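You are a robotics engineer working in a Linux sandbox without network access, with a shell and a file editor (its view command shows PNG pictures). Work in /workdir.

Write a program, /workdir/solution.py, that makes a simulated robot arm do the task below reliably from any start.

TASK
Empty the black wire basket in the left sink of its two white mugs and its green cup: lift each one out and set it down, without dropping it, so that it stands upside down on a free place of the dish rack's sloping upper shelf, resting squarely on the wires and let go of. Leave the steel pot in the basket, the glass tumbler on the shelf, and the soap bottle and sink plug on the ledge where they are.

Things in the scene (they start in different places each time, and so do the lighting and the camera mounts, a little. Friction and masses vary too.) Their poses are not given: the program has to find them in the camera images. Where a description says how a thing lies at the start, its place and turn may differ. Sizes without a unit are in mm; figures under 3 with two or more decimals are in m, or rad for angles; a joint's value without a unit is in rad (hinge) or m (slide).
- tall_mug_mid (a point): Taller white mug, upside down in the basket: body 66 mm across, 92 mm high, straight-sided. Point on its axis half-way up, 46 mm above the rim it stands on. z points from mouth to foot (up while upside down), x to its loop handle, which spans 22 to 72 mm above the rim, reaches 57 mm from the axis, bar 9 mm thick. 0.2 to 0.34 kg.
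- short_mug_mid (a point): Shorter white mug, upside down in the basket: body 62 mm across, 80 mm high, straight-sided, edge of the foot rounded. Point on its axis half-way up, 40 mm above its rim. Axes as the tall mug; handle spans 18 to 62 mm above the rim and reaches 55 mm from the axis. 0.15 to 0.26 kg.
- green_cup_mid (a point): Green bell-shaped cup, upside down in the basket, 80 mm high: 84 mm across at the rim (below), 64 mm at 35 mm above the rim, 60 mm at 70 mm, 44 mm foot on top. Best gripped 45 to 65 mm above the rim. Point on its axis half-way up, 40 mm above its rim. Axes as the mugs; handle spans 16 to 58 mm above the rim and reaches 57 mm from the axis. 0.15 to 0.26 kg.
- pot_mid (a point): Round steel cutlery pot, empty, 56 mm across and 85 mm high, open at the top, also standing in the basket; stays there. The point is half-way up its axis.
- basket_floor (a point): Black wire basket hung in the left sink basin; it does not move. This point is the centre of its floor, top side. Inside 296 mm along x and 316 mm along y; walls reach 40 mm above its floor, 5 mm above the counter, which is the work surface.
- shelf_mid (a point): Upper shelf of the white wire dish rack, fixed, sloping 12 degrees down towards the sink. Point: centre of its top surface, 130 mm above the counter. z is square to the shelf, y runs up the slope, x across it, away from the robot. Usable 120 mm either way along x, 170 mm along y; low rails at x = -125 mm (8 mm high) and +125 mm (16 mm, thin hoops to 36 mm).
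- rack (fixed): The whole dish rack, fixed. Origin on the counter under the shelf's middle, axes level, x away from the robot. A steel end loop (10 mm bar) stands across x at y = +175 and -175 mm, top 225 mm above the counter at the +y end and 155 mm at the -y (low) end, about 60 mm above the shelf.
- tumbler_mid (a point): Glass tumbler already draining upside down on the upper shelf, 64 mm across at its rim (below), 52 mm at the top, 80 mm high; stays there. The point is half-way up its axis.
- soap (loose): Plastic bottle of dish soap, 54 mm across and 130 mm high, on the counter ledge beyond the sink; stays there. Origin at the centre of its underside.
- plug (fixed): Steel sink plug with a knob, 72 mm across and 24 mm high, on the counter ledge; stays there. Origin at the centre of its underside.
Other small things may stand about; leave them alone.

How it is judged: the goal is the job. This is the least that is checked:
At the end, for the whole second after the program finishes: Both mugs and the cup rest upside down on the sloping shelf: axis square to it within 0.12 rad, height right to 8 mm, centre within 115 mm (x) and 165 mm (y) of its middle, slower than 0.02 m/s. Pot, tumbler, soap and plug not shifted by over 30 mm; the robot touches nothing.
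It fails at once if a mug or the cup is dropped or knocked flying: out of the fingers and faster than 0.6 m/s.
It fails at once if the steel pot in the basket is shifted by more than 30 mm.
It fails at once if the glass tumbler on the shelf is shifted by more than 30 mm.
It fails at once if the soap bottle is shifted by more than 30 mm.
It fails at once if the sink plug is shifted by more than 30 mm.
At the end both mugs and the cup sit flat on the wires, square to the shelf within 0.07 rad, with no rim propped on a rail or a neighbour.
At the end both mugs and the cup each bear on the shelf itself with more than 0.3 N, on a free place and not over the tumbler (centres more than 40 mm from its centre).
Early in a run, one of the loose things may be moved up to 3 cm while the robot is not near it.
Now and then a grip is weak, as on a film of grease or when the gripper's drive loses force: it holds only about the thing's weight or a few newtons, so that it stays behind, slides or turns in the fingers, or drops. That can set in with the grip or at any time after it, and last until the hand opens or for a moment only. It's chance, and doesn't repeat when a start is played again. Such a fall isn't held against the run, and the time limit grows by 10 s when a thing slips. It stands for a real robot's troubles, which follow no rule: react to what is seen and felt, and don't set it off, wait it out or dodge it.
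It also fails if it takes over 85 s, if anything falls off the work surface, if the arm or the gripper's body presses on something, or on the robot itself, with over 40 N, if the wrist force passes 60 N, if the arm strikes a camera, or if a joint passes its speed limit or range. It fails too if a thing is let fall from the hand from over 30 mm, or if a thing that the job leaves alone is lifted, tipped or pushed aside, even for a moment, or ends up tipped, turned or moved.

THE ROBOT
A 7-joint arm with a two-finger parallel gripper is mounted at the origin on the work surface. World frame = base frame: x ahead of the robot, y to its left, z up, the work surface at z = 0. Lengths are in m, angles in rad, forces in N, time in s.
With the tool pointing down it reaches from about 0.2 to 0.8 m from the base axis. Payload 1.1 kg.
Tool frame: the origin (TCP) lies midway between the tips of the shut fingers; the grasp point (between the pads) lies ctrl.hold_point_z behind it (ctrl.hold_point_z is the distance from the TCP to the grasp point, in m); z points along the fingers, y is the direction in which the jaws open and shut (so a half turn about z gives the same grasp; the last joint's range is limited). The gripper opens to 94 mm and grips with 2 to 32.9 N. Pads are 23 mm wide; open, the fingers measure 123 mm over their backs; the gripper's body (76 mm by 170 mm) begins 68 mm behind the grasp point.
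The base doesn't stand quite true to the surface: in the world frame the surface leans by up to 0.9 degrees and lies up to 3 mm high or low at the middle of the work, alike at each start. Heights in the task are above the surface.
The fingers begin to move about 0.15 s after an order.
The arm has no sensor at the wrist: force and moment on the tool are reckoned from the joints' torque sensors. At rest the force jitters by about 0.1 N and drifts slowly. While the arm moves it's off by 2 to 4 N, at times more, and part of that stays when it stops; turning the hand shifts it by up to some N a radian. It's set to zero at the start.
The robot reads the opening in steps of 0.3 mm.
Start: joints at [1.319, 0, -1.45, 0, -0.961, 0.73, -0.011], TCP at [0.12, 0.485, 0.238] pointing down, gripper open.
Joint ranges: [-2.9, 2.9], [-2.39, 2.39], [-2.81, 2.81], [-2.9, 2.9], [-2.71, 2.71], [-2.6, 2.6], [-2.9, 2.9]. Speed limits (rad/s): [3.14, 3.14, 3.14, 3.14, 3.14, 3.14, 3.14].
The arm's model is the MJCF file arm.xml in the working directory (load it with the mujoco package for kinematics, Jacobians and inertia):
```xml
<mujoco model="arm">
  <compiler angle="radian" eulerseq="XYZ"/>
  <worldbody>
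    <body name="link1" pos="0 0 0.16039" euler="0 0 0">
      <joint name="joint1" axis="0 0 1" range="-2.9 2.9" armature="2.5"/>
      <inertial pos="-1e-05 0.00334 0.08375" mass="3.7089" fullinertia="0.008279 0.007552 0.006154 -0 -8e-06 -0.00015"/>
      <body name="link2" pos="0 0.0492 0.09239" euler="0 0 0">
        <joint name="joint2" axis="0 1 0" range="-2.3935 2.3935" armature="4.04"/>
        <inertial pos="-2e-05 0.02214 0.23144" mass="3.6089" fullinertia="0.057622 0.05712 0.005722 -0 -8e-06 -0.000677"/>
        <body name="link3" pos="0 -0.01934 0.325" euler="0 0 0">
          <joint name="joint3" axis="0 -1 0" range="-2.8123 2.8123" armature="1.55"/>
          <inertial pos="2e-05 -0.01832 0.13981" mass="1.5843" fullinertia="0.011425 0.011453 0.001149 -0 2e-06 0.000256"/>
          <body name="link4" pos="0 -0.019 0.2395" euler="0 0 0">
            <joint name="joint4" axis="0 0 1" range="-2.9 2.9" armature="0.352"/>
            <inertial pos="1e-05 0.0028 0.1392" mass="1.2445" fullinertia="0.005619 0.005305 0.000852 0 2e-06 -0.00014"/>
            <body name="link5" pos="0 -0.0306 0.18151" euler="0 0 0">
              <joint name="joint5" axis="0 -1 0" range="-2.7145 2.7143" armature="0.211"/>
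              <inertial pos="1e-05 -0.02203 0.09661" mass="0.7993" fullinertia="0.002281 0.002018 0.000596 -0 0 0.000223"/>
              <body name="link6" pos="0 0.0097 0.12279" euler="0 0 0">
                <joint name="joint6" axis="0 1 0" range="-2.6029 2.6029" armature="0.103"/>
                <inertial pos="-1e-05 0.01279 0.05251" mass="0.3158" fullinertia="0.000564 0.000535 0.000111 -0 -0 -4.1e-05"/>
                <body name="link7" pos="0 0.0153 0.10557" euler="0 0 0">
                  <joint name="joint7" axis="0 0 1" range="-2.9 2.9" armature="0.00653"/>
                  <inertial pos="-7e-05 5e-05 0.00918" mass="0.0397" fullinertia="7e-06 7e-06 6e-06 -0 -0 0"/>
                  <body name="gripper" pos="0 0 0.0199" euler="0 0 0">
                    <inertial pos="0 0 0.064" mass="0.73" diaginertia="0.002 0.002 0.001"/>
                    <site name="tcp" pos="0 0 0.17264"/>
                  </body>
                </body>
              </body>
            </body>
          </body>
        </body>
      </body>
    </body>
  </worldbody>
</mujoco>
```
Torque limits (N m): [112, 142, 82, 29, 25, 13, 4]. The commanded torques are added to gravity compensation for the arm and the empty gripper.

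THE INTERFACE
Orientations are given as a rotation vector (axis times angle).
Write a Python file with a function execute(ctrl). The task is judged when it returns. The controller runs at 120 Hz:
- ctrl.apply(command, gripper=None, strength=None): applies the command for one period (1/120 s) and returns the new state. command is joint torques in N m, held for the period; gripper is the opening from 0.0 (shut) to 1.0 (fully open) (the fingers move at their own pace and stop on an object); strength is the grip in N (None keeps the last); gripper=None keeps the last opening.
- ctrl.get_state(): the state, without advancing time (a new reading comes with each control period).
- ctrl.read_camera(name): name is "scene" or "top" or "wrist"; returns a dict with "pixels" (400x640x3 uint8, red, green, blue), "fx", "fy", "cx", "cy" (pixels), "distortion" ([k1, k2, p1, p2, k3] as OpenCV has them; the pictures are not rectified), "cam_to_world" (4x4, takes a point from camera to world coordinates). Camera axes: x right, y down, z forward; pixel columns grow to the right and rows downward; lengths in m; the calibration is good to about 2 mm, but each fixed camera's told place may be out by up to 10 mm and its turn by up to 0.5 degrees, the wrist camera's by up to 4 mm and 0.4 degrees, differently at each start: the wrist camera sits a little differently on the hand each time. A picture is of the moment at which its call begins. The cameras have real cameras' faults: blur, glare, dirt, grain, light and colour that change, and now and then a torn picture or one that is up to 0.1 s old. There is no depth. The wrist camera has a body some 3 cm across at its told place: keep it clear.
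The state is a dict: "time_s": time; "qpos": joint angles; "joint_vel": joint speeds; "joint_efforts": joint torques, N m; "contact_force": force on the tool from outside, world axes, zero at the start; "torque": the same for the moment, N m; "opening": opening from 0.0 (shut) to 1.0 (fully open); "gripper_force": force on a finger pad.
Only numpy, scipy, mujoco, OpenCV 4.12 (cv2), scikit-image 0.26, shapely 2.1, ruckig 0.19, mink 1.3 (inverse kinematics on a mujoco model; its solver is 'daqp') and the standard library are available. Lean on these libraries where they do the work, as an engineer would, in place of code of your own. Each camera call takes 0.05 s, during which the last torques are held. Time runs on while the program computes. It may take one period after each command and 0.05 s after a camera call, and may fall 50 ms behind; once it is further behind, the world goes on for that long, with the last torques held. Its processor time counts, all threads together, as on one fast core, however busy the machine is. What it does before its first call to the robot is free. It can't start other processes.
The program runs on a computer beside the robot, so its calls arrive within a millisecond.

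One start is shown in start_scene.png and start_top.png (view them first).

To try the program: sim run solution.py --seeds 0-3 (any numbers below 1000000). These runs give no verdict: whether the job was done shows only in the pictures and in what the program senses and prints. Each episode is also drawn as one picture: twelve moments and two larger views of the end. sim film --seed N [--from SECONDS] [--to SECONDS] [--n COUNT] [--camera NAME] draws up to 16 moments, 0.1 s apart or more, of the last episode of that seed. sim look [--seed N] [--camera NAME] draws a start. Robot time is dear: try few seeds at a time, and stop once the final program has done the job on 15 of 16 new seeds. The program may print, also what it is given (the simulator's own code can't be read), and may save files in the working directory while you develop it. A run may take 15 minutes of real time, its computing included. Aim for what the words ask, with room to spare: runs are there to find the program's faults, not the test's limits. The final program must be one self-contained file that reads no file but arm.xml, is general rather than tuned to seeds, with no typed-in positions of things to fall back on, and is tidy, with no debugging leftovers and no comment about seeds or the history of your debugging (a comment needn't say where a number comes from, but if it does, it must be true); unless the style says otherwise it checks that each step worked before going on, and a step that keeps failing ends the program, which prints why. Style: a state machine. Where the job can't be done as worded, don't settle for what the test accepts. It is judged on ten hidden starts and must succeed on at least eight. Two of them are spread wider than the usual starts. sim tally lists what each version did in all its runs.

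```bash
cd /workdir; ls -la; sim --help; nproc; python3 --version
```

View /workdir/start_scene.png

View /workdir/start_top.png

```text
total 592
drwxr-xr-x  3 agent agent   4096 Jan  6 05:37 .
drwxr-xr-x 23 root  root    4096 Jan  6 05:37 ..
-rw-r--r--  1 agent agent   2389 Jan  1  1970 arm.xml
drwxr-xr-x  2 agent agent   4096 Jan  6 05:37 pics
-rw-r--r--  1 agent agent 309465 Jan  1  1970 start_scene.png
-rw-r--r--  1 agent agent 277359 Jan  1  1970 start_top.png
usage: sim [-h] {run,look,film,tally} ...

positional arguments:
  {run,look,film,tally}

options:
  -h, --help            show this help message and exit
4
Python 3.13.15
```

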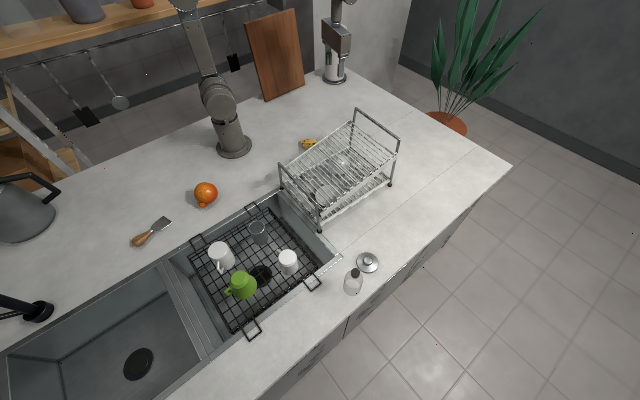

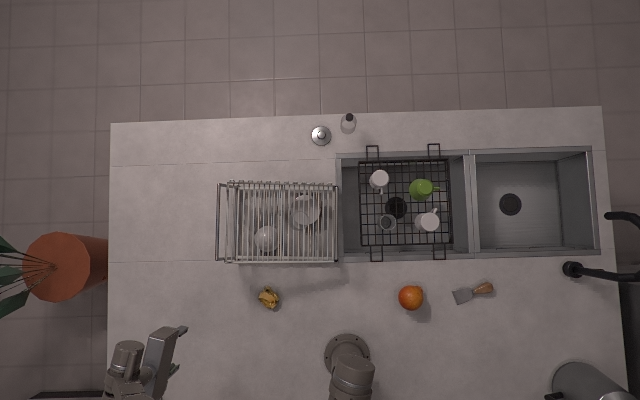

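```bash
cd /workdir; for c in run look film tally; do sim $c --help; done; cat arm.xml | head -5; ls pics; python3 -c "import mujoco, cv2, mink, ruckig; print(mujoco.__version__)"; python3 -c "import matplotlib"; pip list 2>/dev/null
```

```bash
cd /workdir; for s in 1 2 3; do sim look --seed $s; done; sim look --seed 1 --camera wrist; ls pics
```

```text
usage: sim run [-h] [--seeds SEEDS] [--film] program

positional arguments:
  program

options:
  -h, --help     show this help message and exit
  --seeds SEEDS
  --film
usage: sim look [-h] [--seed SEED] [--camera CAMERA]

options:
  -h, --help       show this help message and exit
  --seed SEED
  --camera CAMERA
usage: sim film [-h] [--seed SEED] [--from START] [--to STOP] [--n N]
                [--camera CAMERA]

options:
  -h, --help       show this help message and exit
  --seed SEED
  --from START
  --to STOP
  --n N
  --camera CAMERA
usage: sim tally [-h] [program]

positional arguments:
  program

options:
  -h, --help  show this help message and exit
<mujoco model="arm">
  <compiler angle="radian" eulerseq="XYZ"/>
  <worldbody>
    <body name="link1" pos="0 0 0.16039" euler="0 0 0">
      <joint name="joint1" axis="0 0 1" range="-2.9 2.9" armature="2.5"/>
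3.10.0
Traceback (most recent call last):
  File "<string>", line 1, in <module>
    import matplotlib
ModuleNotFoundError: No module named 'matplotlib'
```

```text
picture: /workdir/pics/look_1.png
picture: /workdir/pics/look_2.png
picture: /workdir/pics/look_3.png
picture: /workdir/pics/look_4.png
look_1.png
look_2.png
look_3.png
look_4.png
```

View /workdir/pics/look_1.png

View /workdir/pics/look_2.png

View /workdir/pics/look_4.png

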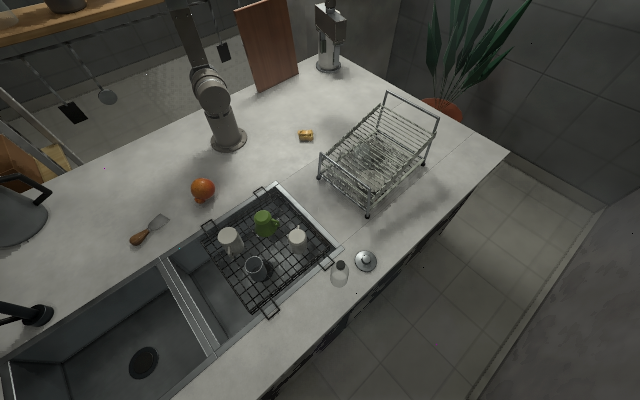

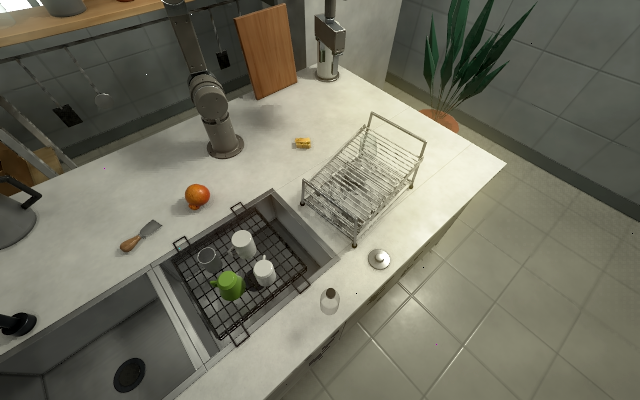

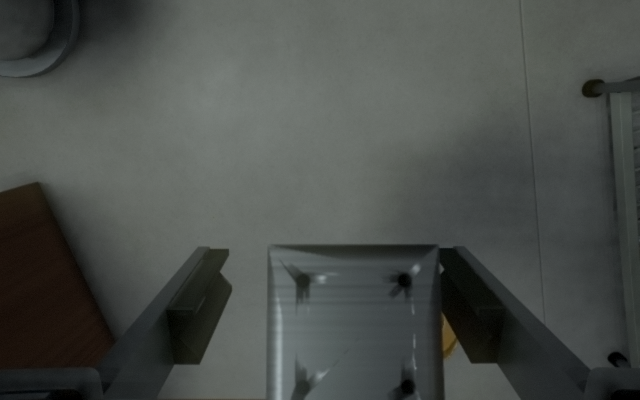

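```bash
cd /workdir; mkdir -p dev data; cat > dev/probe.py <<'E'
import numpy as np, pickle, mujoco
def execute(ctrl):
    np.set_printoptions(precision=4,suppress=True)
    m=mujoco.MjModel.from_xml_path('arm.xml'); d=mujoco.MjData(m)
    s=ctrl.get_state(); print(s, ctrl.hold_point_z, [a for a in dir(ctrl) if not a.startswith('_')])
    d.qpos[:]=s['qpos']; mujoco.mj_kinematics(m,d)
    T=np.eye(4); T[:3,:3]=d.site_xmat[0].reshape(3,3); T[:3,3]=d.site_xpos[0]; print(T)
    for n in ['scene','top','wrist']:
        c=ctrl.read_camera(n); print(n,{k:v for k,v in c.items() if k!='pixels'})
    print(np.linalg.inv(T)@np.array(c['cam_to_world']))
    for i in range(30):
        s=ctrl.apply(np.zeros(7))
        if i%6==0: print(s)
E
sim run dev/probe.py --seeds 0
```

```text
seed 0: ran (1.7 s)
  peaks (forces smoothed over 0.04 s; joint_speed as a share of its limit): {'wrist_N': 0.14, 'joint_speed': 0.0}
  printed:
    {'time_s': 0.0, 'qpos': array([ 1.3185,  0.001 , -1.4515,  0.0001, -0.9613,  0.7296, -0.0105]), 'joint_vel': array([-0.0014, -0.0006, -0.0011, -0.    ,  0.0006,  0.0021,  0.0002]), 'joint_efforts': array([ -0.0916, -15.8494,  15.7778,  -0.4617,   1.3423,   0.0013,
             0.0116]), 'contact_force': array([0., 0., 0.]), 'torque': array([-0.0019, -0.0012, -0.0028]), 'gripper_force': 0.0, 'opening': 1.0010640561821664} 0.0115 ['MotionError', 'apply', 'get_state', 'hold_point_z', 'read_camera']
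    [[-0.2395 -0.9709 -0.0005  0.1196]
     [-0.9709  0.2395 -0.0017  0.4851]
     [ 0.0017  0.0001 -1.      0.2377]
     [ 0.      0.      0.      1.    ]]
    scene {'fx': 274.59259259259255, 'fy': 274.59259259259255, 'cx': 319.5, 'cy': 199.5, 'distortion': array([-0.0091,  0.0116,  0.    ,  0.    ,  0.    ]), 'cam_to_world': array([[ 0.6328,  0.6175, -0.4673,  0.9726],
           [ 0.7743, -0.4987,  0.3895, -0.3147],
           [ 0.0074, -0.6083, -0.7937,  0.8453],
           [ 0.    ,  0.    ,  0.    ,  1.    ]])}
    top {'fx': 360.09444444444443, 'fy': 359.6388888888889, 'cx': 323.3777777777778, 'cy': 199.73888888888888, 'distortion': array([-0.0562,  0.0644,  0.0006,  0.0008, -0.0208]), 'cam_to_world': array([[ 0.0082, -0.9954,  0.0959,  0.4399],
           [-0.9999, -0.0075,  0.008 ,  0.0401],
           [-0.0072, -0.096 , -0.9954,  1.285 ],
           [ 0.    ,  0.    ,  0.    ,  1.    ]])}
    wrist {'fx': 360.7111111111111, 'fy': 361.6666666666667, 'cx': 319.5, 'cy': 199.5, 'distortion': array([-0.0665,  0.06  ,  0.    ,  0.    ,  0.    ]), 'cam_to_world': array([[ 0.9705, -0.2313, -0.0678,  0.1303],
           [-0.241 , -0.9315, -0.2725,  0.5612],
           [-0.0001,  0.2808, -0.9598,  0.3906],
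           [ 0.    ,  0.    ,  0.    ,  1.    ]])}
    [[ 0.0016  0.9602  0.2792 -0.0763]
     [-1.      0.0015  0.0004  0.0078]
     [-0.     -0.2792  0.9602 -0.153 ]
     [ 0.      0.      0.      1.    ]]
    {'time_s': 0.1583, 'qpos': array([ 1.3185,  0.001 , -1.4515,  0.0001, -0.9613,  0.7296, -0.0105]), 'joint_vel': array([-0.0005,  0.    , -0.0003, -0.0003,  0.0015,  0.0007,  0.0004]), 'joint_efforts': array([ -0.0791, -15.9628,  15.8868,  -0.4665,   1.4041,  -0.0345,
            -0.0056]), 'contact_force': array([-0.1696, -0.0684, -0.2302]), 'torque': array([-0.0242,  0.0027, -0.0029]), 'gripper_force': 0.0, 'opening': 1.0010640561821664}
    {'time_s': 0.2083, 'qpos': array([ 1.3185,  0.001 , -1.4515,  0.0001, -0.9613,  0.7296, -0.0105]), 'joint_vel': array([-0.0008,  0.0006,  0.0004,  0.0009, -0.0014, -0.0002, -0.0004]), 'joint_efforts': array([ -0.0986, -15.9863,  15.8895,  -0.4903,   1.4153,  -0.0384,
            -0.0177]), 'contact_force': array([-0.0841, -0.1252, -0.0103]), 'torque': array([-0.0256,  0.0123, -0.0035]), 'gripper_force': 0.0, 'opening': 1.0010640561821664}
    {'time_s': 0.2583, 'qpos': array([ 1.3185,  0.001 , -1.4515,  0.0001, -0.9613,  0.7296, -0.0105]), 'joint_vel': array([ 0.0007,  0.0006, -0.0003, -0.0008, -0.    ,  0.0008,  0.0005]), 'joint_efforts': array([ -0.0798, -15.9935,  15.9083,  -0.4745,   1.4297,  -0.0206,
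            -0.0116]), 'contact_force': array([-0.1214, -0.0232, -0.0146]), 'torque': array([-0.0251,  0.0098, -0.0046]), 'gripper_force': 0.0, 'opening': 1.0010640561821664}
    {'time_s': 0.3083, 'qpos': array([ 1.3185,  0.001 , -1.4515,  0.0001, -0.9613,  0.7296, -0.0105]), 'joint_vel': array([ 0.0016,  0.0009, -0.0001,  0.0006,  0.0005,  0.0007,  0.0002]), 'joint_efforts': array([ -0.0927, -15.9617,  15.9129,  -0.4741,   1.4465,  -0.0665,
             0.0037]), 'contact_force': array([-0.0272, -0.3284, -0.1199]), 'torque': array([-0.0507,  0.0116, -0.0131]), 'gripper_force': 0.0, 'opening': 1.0010640561821664}
    {'time_s': 0.3583, 'qpos': array([ 1.3185,  0.001 , -1.4515,  0.0001, -0.9613,  0.7296, -0.0105]), 'joint_vel': array([-0.0002,  0.0009, -0.0007,  0.0005,  0.0008, -0.0015, -0.0005]), 'joint_efforts': array([ -0.0983, -15.9633,  15.9283,  -0.4804,   1.4745,  -0.0875,
            -0.0046]), 'contact_force': array([-0.0855, -0.5971, -0.0703]), 'torque': array([-0.0434,  0.0104, -0.018 ]), 'gripper_force': 0.0, 'opening': 1.0010640561821664}
seed 0 drawn, picture: /workdir/pics/film_1_0.png
1 run
```

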